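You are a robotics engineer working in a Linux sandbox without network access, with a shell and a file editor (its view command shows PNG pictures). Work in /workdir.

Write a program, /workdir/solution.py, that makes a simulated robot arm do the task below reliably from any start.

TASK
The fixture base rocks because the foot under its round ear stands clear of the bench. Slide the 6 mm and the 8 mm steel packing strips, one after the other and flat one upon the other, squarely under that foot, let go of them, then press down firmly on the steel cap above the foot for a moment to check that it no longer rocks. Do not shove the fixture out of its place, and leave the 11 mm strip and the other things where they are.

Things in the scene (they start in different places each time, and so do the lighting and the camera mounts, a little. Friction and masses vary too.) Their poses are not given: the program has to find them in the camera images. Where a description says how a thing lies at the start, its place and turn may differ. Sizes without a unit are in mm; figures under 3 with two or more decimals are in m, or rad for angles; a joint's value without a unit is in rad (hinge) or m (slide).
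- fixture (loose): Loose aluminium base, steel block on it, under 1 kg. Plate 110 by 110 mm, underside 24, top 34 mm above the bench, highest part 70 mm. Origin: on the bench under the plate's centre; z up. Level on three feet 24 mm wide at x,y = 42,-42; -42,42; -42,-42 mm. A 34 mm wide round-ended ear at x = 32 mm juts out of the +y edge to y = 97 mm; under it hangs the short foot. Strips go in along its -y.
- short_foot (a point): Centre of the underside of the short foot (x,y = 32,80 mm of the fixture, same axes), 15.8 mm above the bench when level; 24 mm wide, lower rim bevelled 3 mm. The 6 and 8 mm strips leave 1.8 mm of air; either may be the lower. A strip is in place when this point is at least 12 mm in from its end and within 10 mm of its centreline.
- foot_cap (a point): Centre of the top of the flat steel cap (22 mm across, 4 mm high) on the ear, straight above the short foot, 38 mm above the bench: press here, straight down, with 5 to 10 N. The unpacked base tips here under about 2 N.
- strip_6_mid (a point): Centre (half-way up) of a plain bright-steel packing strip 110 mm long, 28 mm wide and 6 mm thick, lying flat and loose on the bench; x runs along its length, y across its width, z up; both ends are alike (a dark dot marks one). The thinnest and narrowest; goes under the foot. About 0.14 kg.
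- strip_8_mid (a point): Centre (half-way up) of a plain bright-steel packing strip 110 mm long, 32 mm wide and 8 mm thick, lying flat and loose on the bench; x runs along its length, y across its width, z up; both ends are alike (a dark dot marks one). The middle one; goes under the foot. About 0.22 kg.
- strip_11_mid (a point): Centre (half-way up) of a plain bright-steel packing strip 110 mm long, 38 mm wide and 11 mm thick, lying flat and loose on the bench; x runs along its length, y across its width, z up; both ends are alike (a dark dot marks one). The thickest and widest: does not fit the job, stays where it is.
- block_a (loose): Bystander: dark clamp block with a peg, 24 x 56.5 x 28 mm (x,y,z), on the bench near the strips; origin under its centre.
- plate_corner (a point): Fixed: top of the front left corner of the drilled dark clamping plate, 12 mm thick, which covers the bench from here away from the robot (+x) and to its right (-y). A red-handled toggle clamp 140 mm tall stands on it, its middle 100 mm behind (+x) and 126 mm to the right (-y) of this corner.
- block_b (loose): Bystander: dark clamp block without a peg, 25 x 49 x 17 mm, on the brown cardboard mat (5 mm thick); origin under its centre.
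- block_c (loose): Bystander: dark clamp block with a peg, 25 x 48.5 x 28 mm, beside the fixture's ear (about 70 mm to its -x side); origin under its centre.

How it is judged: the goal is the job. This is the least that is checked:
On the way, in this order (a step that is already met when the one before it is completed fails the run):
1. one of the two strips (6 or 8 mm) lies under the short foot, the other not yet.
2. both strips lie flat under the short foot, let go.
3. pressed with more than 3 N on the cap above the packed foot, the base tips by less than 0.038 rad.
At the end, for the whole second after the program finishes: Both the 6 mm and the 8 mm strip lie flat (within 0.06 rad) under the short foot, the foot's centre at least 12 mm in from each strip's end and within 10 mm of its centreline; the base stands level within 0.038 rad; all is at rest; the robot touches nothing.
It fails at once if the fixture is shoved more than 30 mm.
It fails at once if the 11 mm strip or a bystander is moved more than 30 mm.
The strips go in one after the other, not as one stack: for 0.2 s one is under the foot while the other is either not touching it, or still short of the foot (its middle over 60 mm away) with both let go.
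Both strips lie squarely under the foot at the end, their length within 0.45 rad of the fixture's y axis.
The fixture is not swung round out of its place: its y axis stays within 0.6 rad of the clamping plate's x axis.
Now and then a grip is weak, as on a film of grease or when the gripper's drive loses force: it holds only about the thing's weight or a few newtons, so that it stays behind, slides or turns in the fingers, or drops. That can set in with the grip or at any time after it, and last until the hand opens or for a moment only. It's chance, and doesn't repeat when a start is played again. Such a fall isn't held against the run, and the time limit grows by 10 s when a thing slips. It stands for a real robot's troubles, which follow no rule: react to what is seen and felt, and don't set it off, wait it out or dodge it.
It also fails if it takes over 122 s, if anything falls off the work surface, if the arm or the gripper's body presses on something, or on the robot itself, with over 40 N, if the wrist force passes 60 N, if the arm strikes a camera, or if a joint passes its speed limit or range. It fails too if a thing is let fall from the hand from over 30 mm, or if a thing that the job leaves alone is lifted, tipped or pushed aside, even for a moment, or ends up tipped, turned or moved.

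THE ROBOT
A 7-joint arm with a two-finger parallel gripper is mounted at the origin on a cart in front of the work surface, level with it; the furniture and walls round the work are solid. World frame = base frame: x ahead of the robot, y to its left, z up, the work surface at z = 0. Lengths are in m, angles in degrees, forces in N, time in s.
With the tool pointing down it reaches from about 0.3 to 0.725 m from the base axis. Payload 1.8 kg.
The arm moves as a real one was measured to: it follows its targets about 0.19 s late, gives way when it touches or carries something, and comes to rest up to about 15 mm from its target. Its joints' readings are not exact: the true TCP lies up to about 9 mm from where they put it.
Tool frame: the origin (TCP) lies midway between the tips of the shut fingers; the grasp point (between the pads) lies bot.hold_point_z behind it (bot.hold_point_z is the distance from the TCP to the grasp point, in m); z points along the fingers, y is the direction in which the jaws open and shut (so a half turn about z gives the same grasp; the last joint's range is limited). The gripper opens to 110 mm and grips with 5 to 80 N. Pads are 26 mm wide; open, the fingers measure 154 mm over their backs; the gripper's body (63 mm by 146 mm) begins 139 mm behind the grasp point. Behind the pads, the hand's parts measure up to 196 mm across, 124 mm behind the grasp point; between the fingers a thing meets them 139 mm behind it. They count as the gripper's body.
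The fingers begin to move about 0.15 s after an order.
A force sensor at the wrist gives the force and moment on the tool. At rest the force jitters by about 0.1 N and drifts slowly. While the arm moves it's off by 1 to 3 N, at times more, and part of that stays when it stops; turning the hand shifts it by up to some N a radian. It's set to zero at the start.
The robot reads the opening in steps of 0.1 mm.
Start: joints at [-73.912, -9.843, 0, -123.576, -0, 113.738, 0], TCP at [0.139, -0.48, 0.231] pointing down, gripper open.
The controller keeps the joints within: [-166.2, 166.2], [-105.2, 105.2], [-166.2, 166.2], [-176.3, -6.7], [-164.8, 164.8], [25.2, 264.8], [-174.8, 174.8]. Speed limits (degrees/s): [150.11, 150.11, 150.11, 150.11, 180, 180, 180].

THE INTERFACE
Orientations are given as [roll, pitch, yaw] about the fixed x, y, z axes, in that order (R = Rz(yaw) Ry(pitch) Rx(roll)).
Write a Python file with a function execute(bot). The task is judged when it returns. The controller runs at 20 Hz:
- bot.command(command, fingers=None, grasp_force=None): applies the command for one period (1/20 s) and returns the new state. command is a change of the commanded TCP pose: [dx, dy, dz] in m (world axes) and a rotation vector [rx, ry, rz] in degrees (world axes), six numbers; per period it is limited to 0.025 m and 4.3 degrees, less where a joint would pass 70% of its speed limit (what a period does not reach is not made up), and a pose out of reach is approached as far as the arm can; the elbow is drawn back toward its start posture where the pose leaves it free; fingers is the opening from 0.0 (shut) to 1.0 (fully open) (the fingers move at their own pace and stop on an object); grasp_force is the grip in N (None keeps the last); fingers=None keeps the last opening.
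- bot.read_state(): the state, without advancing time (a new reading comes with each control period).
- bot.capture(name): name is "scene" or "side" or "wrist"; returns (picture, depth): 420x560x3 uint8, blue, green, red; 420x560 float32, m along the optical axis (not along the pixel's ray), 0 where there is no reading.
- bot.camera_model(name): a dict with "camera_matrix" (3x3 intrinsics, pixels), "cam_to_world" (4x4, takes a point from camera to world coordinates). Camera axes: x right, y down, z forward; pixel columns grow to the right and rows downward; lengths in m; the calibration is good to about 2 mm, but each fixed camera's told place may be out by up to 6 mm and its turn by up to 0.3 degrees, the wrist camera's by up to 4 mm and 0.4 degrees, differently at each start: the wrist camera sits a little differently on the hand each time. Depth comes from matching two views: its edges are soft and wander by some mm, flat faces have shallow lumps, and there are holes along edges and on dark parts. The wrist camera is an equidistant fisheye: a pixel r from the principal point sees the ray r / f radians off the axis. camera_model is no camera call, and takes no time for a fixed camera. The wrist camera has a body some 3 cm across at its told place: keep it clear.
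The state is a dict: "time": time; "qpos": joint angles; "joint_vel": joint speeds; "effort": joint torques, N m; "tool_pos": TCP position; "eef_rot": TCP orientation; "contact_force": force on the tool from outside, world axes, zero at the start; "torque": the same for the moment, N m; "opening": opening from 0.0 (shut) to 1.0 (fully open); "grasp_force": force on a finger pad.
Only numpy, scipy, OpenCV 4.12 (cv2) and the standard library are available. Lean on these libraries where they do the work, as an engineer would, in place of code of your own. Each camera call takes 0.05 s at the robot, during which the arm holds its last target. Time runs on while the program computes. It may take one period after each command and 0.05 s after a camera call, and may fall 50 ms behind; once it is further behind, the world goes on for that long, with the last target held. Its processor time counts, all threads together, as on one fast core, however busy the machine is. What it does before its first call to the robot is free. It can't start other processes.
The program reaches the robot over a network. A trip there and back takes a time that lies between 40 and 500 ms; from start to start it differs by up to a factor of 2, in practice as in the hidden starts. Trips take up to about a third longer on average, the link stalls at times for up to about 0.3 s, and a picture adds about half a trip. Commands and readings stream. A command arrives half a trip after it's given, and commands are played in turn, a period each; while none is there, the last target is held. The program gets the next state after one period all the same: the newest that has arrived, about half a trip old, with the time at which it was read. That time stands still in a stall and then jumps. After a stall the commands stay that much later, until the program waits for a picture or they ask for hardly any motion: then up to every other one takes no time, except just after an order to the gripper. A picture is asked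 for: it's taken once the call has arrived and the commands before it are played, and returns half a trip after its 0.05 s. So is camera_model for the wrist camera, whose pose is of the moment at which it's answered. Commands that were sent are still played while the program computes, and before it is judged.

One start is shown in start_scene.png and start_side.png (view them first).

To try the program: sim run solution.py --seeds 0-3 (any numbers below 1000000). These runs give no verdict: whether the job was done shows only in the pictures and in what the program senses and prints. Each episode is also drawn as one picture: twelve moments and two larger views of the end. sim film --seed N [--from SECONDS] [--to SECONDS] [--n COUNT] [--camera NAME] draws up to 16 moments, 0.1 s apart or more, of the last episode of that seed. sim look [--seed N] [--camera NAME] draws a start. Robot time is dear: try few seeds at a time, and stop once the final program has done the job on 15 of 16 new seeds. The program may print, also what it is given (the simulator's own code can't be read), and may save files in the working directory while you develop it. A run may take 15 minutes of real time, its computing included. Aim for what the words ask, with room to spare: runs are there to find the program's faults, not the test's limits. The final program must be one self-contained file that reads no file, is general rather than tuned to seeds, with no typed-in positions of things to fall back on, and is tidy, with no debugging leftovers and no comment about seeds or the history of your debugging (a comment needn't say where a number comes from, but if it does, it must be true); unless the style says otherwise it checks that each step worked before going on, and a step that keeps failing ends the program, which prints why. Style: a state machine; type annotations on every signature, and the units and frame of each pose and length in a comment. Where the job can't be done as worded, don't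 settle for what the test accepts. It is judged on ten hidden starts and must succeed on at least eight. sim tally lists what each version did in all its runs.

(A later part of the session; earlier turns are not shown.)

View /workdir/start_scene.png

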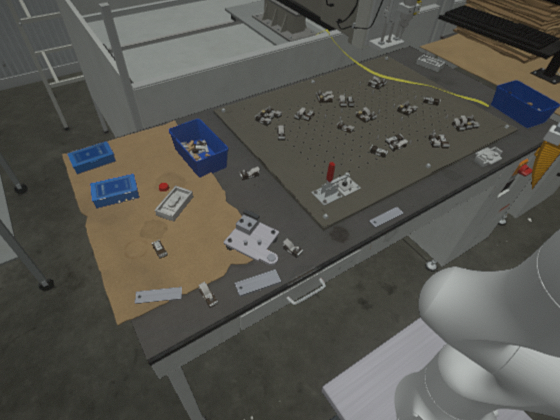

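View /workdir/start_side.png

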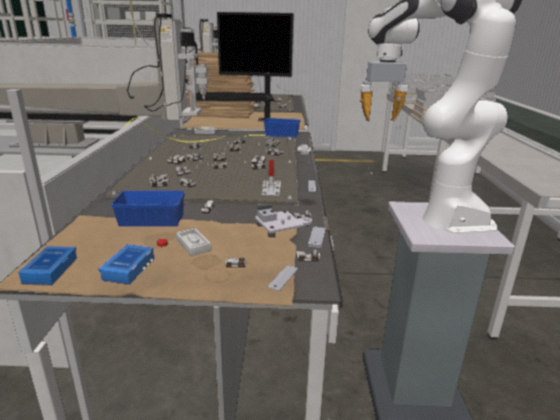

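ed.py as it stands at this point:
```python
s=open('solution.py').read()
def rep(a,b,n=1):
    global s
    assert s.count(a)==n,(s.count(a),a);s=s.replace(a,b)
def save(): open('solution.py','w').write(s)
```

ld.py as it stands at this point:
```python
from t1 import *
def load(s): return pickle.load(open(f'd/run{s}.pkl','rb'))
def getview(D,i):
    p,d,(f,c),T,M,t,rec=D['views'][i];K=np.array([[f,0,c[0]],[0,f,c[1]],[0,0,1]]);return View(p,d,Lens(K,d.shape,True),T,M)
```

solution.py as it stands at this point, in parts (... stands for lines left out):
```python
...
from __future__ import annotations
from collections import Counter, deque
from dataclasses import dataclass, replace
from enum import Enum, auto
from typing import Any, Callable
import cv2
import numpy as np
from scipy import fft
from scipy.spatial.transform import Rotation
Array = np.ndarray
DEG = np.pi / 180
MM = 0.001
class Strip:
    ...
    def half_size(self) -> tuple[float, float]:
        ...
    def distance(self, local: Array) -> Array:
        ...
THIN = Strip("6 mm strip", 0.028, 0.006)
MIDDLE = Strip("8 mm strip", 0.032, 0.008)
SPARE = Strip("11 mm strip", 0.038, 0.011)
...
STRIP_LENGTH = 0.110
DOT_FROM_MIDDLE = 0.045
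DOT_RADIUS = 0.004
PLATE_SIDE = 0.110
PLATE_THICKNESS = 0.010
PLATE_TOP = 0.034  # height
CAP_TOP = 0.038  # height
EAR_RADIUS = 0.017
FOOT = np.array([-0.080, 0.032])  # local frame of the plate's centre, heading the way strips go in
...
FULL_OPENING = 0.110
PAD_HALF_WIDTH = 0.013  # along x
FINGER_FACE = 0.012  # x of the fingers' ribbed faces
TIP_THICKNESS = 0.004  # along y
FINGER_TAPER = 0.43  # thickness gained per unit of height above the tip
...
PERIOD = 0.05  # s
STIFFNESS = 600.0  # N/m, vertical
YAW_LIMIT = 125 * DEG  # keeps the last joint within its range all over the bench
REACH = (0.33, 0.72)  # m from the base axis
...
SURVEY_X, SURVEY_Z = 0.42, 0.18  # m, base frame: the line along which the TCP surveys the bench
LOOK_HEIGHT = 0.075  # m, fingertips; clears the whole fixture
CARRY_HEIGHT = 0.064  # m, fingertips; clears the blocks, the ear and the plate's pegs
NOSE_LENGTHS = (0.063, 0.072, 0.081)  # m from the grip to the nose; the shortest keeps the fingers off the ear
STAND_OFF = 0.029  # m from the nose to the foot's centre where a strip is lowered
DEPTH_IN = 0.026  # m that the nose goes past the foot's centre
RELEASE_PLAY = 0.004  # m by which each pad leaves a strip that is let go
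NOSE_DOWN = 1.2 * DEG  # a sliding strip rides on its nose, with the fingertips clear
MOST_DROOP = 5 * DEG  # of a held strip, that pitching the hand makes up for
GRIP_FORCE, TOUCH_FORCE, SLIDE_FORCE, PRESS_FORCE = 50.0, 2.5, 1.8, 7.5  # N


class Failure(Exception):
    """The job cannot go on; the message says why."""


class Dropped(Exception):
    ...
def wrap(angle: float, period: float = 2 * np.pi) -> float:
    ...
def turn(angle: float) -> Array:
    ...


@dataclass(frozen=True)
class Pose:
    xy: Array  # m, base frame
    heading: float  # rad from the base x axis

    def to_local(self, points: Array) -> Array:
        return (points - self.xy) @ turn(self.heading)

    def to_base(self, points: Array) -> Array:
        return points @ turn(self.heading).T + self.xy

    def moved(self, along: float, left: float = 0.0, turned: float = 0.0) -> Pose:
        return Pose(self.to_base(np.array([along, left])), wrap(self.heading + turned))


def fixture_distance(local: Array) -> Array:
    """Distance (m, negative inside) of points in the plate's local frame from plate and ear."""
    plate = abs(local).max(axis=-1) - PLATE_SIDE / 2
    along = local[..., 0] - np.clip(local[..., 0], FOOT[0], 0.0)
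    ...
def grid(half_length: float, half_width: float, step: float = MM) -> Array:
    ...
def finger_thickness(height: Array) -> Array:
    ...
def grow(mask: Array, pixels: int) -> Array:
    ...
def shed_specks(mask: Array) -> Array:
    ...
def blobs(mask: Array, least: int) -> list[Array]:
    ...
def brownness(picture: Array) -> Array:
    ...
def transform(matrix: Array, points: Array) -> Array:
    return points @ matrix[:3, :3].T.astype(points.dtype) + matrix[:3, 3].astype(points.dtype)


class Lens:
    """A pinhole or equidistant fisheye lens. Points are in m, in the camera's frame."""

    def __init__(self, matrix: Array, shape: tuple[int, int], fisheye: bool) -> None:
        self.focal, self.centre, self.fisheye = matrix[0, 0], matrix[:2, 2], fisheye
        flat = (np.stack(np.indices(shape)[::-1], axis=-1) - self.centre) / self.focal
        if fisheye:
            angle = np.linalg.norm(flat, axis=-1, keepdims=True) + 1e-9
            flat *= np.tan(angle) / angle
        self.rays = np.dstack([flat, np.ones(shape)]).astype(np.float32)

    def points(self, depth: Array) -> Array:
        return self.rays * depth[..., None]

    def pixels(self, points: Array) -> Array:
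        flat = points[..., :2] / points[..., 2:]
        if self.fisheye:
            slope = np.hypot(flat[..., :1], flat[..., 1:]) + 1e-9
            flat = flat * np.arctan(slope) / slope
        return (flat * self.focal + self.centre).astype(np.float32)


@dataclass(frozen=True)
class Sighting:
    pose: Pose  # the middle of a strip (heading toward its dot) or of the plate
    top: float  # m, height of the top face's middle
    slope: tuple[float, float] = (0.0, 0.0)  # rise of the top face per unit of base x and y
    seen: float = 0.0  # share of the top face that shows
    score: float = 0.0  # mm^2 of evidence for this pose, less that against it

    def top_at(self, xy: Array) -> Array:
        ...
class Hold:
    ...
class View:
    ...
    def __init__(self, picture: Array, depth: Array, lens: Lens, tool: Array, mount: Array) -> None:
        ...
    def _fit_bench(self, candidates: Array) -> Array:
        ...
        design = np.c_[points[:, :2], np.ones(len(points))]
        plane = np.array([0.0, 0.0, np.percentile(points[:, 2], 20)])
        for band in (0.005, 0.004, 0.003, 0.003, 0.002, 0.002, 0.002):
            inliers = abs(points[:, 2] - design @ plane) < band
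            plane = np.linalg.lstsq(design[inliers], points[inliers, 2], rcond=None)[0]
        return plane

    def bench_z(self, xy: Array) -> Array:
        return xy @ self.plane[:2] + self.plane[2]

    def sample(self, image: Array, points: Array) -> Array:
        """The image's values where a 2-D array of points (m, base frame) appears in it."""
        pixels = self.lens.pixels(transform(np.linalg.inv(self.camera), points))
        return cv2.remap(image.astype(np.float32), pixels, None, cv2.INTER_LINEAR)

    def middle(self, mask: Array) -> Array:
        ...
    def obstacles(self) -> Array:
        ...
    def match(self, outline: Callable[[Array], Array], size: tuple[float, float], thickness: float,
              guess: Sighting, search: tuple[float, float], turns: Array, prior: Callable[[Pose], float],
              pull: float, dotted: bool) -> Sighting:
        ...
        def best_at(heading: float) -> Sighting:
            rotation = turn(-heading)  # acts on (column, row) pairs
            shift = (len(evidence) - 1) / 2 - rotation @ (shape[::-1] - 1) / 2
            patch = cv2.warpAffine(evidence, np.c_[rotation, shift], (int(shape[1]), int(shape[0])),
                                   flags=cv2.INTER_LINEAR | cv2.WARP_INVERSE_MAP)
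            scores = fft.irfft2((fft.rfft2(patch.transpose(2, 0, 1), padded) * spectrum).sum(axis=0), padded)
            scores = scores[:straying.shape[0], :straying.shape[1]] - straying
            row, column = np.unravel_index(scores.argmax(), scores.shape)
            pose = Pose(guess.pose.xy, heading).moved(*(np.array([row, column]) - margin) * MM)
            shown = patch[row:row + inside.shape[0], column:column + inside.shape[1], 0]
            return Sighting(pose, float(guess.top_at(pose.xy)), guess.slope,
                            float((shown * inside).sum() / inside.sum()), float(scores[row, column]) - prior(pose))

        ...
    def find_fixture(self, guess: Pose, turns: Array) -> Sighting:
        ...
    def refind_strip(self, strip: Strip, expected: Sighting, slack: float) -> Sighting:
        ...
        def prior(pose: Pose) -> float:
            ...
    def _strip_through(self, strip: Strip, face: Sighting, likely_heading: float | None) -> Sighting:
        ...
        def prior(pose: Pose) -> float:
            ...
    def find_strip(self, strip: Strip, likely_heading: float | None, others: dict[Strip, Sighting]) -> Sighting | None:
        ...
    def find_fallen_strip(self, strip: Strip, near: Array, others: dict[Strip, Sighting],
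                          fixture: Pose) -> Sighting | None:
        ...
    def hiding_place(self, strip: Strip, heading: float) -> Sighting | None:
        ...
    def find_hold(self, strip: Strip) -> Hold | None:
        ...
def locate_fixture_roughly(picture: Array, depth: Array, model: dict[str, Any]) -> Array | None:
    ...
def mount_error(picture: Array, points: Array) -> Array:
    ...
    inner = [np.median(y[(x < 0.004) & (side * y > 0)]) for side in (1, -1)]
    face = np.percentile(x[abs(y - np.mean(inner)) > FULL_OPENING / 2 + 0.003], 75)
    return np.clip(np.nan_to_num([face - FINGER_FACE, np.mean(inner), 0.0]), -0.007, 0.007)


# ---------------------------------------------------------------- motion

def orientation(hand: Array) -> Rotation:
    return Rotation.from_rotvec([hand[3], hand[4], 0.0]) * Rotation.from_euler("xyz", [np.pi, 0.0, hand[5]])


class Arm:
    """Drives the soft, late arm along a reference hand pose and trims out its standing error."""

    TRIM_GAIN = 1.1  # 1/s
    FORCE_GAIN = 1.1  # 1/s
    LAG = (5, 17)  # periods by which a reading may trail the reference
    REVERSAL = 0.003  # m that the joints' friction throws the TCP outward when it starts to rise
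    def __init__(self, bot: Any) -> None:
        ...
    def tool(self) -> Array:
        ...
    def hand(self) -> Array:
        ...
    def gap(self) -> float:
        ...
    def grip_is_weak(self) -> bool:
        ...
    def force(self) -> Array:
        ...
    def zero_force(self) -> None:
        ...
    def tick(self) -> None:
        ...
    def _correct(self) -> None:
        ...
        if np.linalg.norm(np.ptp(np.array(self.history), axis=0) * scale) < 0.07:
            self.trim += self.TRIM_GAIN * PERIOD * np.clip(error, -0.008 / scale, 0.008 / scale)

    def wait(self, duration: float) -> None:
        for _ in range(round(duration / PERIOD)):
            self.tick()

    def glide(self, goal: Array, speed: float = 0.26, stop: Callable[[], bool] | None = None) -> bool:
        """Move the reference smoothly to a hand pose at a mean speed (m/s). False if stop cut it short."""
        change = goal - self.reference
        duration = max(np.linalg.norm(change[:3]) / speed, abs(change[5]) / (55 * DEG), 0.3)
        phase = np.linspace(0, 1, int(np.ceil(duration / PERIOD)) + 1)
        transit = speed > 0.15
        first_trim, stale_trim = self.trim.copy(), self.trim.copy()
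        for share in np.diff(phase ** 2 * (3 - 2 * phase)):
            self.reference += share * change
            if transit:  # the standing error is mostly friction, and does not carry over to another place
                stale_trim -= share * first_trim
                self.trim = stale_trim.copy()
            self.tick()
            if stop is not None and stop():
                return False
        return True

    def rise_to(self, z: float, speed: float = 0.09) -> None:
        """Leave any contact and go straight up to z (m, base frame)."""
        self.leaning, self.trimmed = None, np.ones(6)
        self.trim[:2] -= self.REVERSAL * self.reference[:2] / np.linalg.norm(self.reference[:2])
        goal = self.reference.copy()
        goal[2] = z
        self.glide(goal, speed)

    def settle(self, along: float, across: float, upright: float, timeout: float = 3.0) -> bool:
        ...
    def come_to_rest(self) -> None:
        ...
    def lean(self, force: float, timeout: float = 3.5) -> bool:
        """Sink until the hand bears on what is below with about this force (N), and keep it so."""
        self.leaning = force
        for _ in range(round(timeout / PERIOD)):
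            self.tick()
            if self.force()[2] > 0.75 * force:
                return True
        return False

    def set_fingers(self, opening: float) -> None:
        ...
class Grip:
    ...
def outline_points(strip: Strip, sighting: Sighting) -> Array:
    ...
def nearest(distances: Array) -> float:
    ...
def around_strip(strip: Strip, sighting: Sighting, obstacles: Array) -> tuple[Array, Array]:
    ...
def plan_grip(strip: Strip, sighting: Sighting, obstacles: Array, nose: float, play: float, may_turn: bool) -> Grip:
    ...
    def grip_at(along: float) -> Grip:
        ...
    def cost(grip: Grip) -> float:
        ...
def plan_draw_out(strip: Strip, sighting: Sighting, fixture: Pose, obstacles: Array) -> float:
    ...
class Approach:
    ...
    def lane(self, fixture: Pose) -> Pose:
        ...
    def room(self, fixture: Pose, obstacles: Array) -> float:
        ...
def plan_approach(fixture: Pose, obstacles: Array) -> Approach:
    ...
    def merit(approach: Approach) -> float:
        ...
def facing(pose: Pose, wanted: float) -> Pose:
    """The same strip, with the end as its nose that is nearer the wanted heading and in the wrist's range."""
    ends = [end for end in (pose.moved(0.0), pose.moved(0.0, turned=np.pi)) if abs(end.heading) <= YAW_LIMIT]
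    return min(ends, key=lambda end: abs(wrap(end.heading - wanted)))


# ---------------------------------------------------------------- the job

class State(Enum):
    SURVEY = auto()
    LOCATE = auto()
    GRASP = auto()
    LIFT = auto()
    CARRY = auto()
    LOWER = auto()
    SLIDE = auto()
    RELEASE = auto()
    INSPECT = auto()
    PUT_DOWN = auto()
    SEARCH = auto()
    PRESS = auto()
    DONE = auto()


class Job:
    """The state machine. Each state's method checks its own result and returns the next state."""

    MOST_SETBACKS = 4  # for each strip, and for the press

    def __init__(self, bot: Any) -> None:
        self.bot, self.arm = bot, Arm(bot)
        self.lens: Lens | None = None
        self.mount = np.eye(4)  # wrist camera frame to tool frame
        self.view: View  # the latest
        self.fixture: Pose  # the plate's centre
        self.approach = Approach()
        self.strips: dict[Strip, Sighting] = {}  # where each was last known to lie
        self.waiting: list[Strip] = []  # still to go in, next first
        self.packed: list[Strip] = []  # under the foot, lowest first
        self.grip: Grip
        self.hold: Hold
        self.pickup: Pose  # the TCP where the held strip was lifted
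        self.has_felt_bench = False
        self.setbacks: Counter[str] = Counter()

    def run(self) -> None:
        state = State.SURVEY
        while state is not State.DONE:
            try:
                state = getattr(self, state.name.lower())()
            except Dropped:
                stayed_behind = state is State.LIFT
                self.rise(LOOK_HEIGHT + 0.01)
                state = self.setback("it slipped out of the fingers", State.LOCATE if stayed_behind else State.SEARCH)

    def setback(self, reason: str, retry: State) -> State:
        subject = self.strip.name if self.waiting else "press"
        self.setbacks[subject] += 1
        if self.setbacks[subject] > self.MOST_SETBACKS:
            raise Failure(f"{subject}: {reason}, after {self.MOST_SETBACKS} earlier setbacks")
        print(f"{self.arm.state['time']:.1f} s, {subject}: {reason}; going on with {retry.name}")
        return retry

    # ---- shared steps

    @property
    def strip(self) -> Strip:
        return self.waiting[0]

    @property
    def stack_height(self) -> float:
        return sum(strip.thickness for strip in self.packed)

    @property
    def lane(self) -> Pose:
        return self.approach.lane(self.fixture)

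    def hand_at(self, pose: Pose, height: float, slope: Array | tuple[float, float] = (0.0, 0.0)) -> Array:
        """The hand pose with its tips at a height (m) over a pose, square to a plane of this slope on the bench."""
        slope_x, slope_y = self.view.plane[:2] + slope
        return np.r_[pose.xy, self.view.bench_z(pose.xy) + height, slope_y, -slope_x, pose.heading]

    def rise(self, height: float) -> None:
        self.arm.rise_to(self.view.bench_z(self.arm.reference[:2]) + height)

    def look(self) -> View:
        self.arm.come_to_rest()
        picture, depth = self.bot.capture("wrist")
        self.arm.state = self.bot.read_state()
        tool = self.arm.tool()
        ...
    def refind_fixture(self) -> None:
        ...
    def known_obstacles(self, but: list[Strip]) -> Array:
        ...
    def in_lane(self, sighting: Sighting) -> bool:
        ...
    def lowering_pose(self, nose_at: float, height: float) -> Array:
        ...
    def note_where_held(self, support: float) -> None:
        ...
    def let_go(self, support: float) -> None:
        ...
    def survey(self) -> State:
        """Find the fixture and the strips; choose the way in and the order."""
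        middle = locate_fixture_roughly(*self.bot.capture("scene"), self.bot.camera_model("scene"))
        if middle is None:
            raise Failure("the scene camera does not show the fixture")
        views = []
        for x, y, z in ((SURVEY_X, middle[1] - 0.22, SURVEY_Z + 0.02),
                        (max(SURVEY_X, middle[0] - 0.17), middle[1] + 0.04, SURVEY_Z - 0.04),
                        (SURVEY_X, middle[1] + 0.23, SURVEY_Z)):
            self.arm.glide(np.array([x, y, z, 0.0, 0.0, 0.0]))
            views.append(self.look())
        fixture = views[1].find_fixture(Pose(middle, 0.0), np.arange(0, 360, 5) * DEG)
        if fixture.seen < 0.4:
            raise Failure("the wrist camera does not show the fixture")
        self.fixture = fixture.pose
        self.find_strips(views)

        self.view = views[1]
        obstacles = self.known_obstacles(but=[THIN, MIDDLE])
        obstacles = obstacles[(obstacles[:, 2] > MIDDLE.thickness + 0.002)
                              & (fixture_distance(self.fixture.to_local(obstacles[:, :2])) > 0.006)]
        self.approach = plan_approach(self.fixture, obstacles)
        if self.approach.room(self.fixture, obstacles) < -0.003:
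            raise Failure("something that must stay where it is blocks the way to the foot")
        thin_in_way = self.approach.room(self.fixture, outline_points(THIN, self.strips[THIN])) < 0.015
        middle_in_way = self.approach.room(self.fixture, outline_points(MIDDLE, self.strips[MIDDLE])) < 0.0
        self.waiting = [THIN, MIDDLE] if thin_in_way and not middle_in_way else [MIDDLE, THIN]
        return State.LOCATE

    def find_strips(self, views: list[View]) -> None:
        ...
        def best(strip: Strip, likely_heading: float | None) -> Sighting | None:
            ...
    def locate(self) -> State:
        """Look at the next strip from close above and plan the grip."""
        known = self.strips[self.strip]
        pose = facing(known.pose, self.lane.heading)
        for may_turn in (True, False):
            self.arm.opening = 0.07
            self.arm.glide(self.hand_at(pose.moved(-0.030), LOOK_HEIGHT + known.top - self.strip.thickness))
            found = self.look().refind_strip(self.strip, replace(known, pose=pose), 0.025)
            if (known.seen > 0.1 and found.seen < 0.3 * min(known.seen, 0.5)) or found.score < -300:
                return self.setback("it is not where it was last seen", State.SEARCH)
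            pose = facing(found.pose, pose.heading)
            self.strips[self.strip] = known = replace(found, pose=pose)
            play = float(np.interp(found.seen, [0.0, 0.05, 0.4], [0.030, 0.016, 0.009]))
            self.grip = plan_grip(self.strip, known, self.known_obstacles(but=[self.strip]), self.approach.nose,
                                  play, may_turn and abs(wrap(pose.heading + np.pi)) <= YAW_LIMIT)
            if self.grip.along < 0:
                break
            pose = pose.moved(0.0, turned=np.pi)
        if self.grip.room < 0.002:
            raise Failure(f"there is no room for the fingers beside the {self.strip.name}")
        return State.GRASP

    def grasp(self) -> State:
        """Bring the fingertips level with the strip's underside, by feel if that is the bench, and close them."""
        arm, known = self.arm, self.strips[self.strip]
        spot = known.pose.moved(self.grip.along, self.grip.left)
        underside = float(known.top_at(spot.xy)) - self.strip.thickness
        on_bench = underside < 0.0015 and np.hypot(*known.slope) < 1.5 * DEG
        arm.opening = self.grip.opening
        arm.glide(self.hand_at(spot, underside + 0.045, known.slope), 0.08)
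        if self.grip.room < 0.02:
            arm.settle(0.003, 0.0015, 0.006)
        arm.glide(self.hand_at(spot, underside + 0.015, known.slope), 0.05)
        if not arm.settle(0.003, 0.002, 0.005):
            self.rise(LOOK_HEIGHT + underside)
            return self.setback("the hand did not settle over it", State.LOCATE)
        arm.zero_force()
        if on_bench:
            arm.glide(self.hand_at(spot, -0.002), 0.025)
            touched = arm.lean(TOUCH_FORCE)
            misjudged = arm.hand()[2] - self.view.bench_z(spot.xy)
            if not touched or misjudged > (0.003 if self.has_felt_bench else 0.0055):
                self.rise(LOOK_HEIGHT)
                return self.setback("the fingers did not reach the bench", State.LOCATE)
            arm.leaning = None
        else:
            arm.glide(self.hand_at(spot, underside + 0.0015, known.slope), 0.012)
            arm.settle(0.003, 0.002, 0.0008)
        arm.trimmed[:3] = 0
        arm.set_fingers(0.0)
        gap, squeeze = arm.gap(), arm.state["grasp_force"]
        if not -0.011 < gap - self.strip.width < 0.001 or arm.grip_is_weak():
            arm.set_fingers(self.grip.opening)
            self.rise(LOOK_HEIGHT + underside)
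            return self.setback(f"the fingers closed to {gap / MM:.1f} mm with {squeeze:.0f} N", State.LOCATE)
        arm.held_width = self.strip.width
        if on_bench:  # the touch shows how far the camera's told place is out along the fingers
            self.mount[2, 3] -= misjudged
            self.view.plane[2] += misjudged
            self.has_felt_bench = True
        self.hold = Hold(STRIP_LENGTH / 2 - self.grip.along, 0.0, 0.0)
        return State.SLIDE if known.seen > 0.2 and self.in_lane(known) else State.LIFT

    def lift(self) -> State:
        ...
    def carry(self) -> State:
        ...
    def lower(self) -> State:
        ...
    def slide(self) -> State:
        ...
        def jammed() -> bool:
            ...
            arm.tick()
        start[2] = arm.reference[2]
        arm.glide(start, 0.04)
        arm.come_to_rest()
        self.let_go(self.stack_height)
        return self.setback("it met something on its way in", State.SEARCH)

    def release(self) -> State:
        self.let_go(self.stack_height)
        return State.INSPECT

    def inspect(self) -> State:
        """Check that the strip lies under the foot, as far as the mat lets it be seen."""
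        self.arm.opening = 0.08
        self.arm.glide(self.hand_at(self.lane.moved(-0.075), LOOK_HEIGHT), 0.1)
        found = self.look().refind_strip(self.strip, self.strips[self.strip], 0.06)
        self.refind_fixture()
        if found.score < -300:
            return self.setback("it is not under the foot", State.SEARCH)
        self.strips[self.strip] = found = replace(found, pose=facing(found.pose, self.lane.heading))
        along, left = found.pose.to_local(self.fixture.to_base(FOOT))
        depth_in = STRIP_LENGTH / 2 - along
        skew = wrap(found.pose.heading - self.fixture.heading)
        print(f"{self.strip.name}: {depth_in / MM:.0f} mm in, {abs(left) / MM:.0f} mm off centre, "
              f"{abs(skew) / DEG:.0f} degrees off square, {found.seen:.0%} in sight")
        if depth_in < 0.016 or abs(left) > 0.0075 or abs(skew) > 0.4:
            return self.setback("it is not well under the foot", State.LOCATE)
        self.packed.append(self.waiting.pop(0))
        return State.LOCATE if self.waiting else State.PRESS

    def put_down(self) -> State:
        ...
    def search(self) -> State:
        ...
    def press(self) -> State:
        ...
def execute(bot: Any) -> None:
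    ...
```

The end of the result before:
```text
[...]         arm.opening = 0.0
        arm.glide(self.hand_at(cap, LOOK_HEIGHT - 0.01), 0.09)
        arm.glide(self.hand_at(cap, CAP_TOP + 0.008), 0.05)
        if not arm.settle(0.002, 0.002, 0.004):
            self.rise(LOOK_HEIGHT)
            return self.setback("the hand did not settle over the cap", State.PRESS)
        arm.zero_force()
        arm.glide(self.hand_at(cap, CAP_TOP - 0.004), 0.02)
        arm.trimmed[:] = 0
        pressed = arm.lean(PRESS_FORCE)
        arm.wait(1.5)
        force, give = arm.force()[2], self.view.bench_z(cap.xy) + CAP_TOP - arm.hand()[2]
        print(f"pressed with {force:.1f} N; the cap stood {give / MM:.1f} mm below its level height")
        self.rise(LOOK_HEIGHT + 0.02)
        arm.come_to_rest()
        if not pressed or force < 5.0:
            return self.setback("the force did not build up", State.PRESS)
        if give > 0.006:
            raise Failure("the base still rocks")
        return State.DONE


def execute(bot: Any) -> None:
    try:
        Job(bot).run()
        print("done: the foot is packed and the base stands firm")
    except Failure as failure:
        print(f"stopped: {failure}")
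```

```bash
cd /workdir; python3 - <<'E'
from ed import *
rep("""    score: float = 0.0  # mm^2 of evidence for this pose, less that against it
""","""    doubt: float = 0.0  # share of the top face's place where a lower surface shows instead
    score: float = 0.0  # mm^2 of evidence for this pose, less that against it
""")
rep("""            shown = patch[row:row + inside.shape[0], column:column + inside.shape[1], 0]
            return Sighting(pose, float(guess.top_at(pose.xy)), guess.slope,
                            float((shown * inside).sum() / inside.sum()), float(scores[row, column]) - prior(pose))
""","""            window = patch[row:row + inside.shape[0], column:column + inside.shape[1]]
            seen, doubt, _ = np.tensordot(inside, window) / inside.sum()
            return Sighting(pose, float(guess.top_at(pose.xy)), guess.slope, float(seen), float(doubt),
                            float(scores[row, column]) - prior(pose))
""")
rep("found.score < -300","found.doubt > MOST_DOUBT",3)
rep("GRIP_FORCE, TOUCH_FORCE,","MOST_DOUBT = 0.2  # of a strip's fit, beyond which the strip is taken not to be there\nGRIP_FORCE, TOUCH_FORCE,")
rep('''stop: Callable[[], bool] | None = None) -> bool:
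        """Move the reference smoothly to a hand pose at a mean speed (m/s). False if stop cut it short."""''','''stop: Callable[[], bool] | None = None) -> None:
        """Move the reference smoothly to a hand pose at a mean speed (m/s), or until stop says so."""''')
rep("""                return False
        return True

    def rise_to""","""                return

    def rise_to""")
rep("""        if self.grip.room < 0.02:
            arm.settle(0.003, 0.0015, 0.006)
        arm.glide(self.hand_at(spot, underside + 0.015, known.slope), 0.05)
        if not arm.settle(0.003, 0.002, 0.005):
""","""        lined_up = self.grip.room > 0.02 or arm.settle(0.003, 0.0015, 0.006)
        if lined_up:
            arm.glide(self.hand_at(spot, underside + 0.015, known.slope), 0.05)
        if not (lined_up and arm.settle(0.003, 0.002, 0.005)):
""")
rep("""        thin_in_way =""","""        if abs(self.approach.turned) > DEG:
            print(f"something stands close to the way in: the strips go in "
                  f"{abs(self.approach.turned) / DEG:.0f} degrees off square to clear it")
        thin_in_way =""")
rep("""    def release(self) -> State:
""",'''    def release(self) -> State:
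        """Open the fingers and lift them away; INSPECT checks the outcome."""
''')
rep("""    def lane(self) -> Pose:
        return self.approach""",'''    def lane(self) -> Pose:
        """The line along which the strips go in (base frame)."""
        return self.approach''')
rep("""    def rise(self, height: float) -> None:
""",'''    def rise(self, height: float) -> None:
        """Lift the fingertips straight up to a height (m)."""
''')
rep("""    def bench_z(self, xy: Array) -> Array:
""",'''    def bench_z(self, xy: Array) -> Array:
        """The bench's z under plan-view points (m, base frame)."""
''')
rep("""    def to_local(self, points: Array) -> Array:
""",'''    def to_local(self, points: Array) -> Array:
        """Points (m) from the base frame to this pose's local frame."""
''')
rep("""    def to_base(self, points: Array) -> Array:
""",'''    def to_base(self, points: Array) -> Array:
        """Points (m) from this pose's local frame to the base frame."""
''')
rep("""turned: float = 0.0) -> Pose:
""",'''turned: float = 0.0) -> Pose:
        """This pose shifted (m, local frame) and then turned (rad)."""
''')
rep("""def orientation(hand: Array) -> Rotation:
""",'''def orientation(hand: Array) -> Rotation:
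    """The tool frame's rotation in the base frame at a hand pose."""
''')
rep("# the middle of a strip (heading toward its dot) or of the plate","# the middle of a strip or of the plate")
save()
E
python3 - <<'E'
from ld import *
for s in (0,1,21,148,151,109,140,104,103,153,35,146,157,110):
    D=load(s);o=[];f=[]
    for i,vw in enumerate(D['views']):
        if not vw[6] or i in(0,2): continue
        v=getview(D,i)
        for xy,h,top,seen,sc,size in vw[6][:1 if i==1 else None]:
            if size[1]>.03: f.append(round(v.find_fixture(Pose(xy,h),np.zeros(1)).seen,2))
            elif i>2:
                st={14:THIN,16:MIDDLE}[round(size[1]*1e3)];g=v.refind_strip(st,Sighting(Pose(xy,h),top),.025);o.append((round(g.seen,2),round(g.doubt,2)))
    print(s,o,'fixture',f)
D=load(146);v=getview(D,3);xy,h,top,*_=D['views'][3][6][0]
print('wrong guesses',[(a,round(v.refind_strip(MIDDLE,Sighting(Pose(xy,h+a*DEG),top),.025).doubt,2)) for a in (25,30,35,45,60,90)])
E
```

```text
0 [(0.94, 0.05), (0.52, 0.03), (0.94, 0.05), (0.49, 0.04)] fixture [0.6, 0.5, 0.54, 0.5, 0.55]
1 [(0.95, 0.03), (0.52, 0.03), (0.16, 0.0), (0.52, 0.03)] fixture [0.6, 0.5, 0.57, 0.51, 0.56]
21 [(0.28, 0.02), (0.51, 0.01), (0.64, 0.01), (0.54, 0.03)] fixture [0.49, 0.51, 0.55, 0.51, 0.55]
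148 [(0.96, 0.02), (0.33, 0.02), (0.44, 0.0), (0.35, 0.02)] fixture [0.47, 0.49, 0.54, 0.49, 0.54]
151 [(0.94, 0.05), (0.21, 0.01), (0.46, 0.01), (0.39, 0.02)] fixture [0.47, 0.49, 0.54, 0.51, 0.53]
109 [(0.54, 0.02), (0.55, 0.02), (0.95, 0.04), (0.53, 0.2), (0.09, 0.47), (0.52, 0.2), (0.52, 0.04)] fixture [0.47, 0.53, 0.54, 0.5, 0.5, 0.54]
140 [(0.0, 0.0), (0.01, 0.0), (0.14, 0.01), (0.95, 0.04), (0.25, 0.01)] fixture [0.48, 0.51, 0.54, 0.5, 0.54]
104 [(0.95, 0.03), (0.16, 0.01), (0.94, 0.05), (0.47, 0.01)] fixture [0.47, 0.47, 0.57, 0.46, 0.55]
103 [(0.96, 0.03), (0.56, 0.02), (0.2, 0.01), (0.14, 0.0), (0.08, 0.0), (0.53, 0.05)] fixture [0.5, 0.5, 0.54, 0.49, 0.54]
153 [(0.95, 0.04), (0.54, 0.02), (0.98, 0.01), (0.98, 0.01), (0.52, 0.04)] fixture [0.48, 0.5, 0.55, 0.49, 0.55]
35 [(0.95, 0.04), (0.54, 0.02), (0.03, 0.0), (0.51, 0.03)] fixture [0.6, 0.5, 0.57, 0.5, 0.57]
146 [(0.96, 0.03), (0.53, 0.02), (0.95, 0.04), (0.5, 0.03)] fixture [0.54, 0.49, 0.55, 0.53, 0.55]
157 [(0.98, 0.01), (0.29, 0.0), (0.95, 0.03), (0.53, 0.02)] fixture [0.47, 0.5, 0.57, 0.53, 0.57]
110 [(0.28, 0.01), (0.3, 0.01), (0.53, 0.02), (0.92, 0.01), (0.5, 0.04)] fixture [0.48, 0.52, 0.56, 0.51, 0.55]
wrong guesses [(25, 0.05), (30, 0.12), (35, 0.19), (45, 0.32), (60, 0.42), (90, 0.53)]
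```

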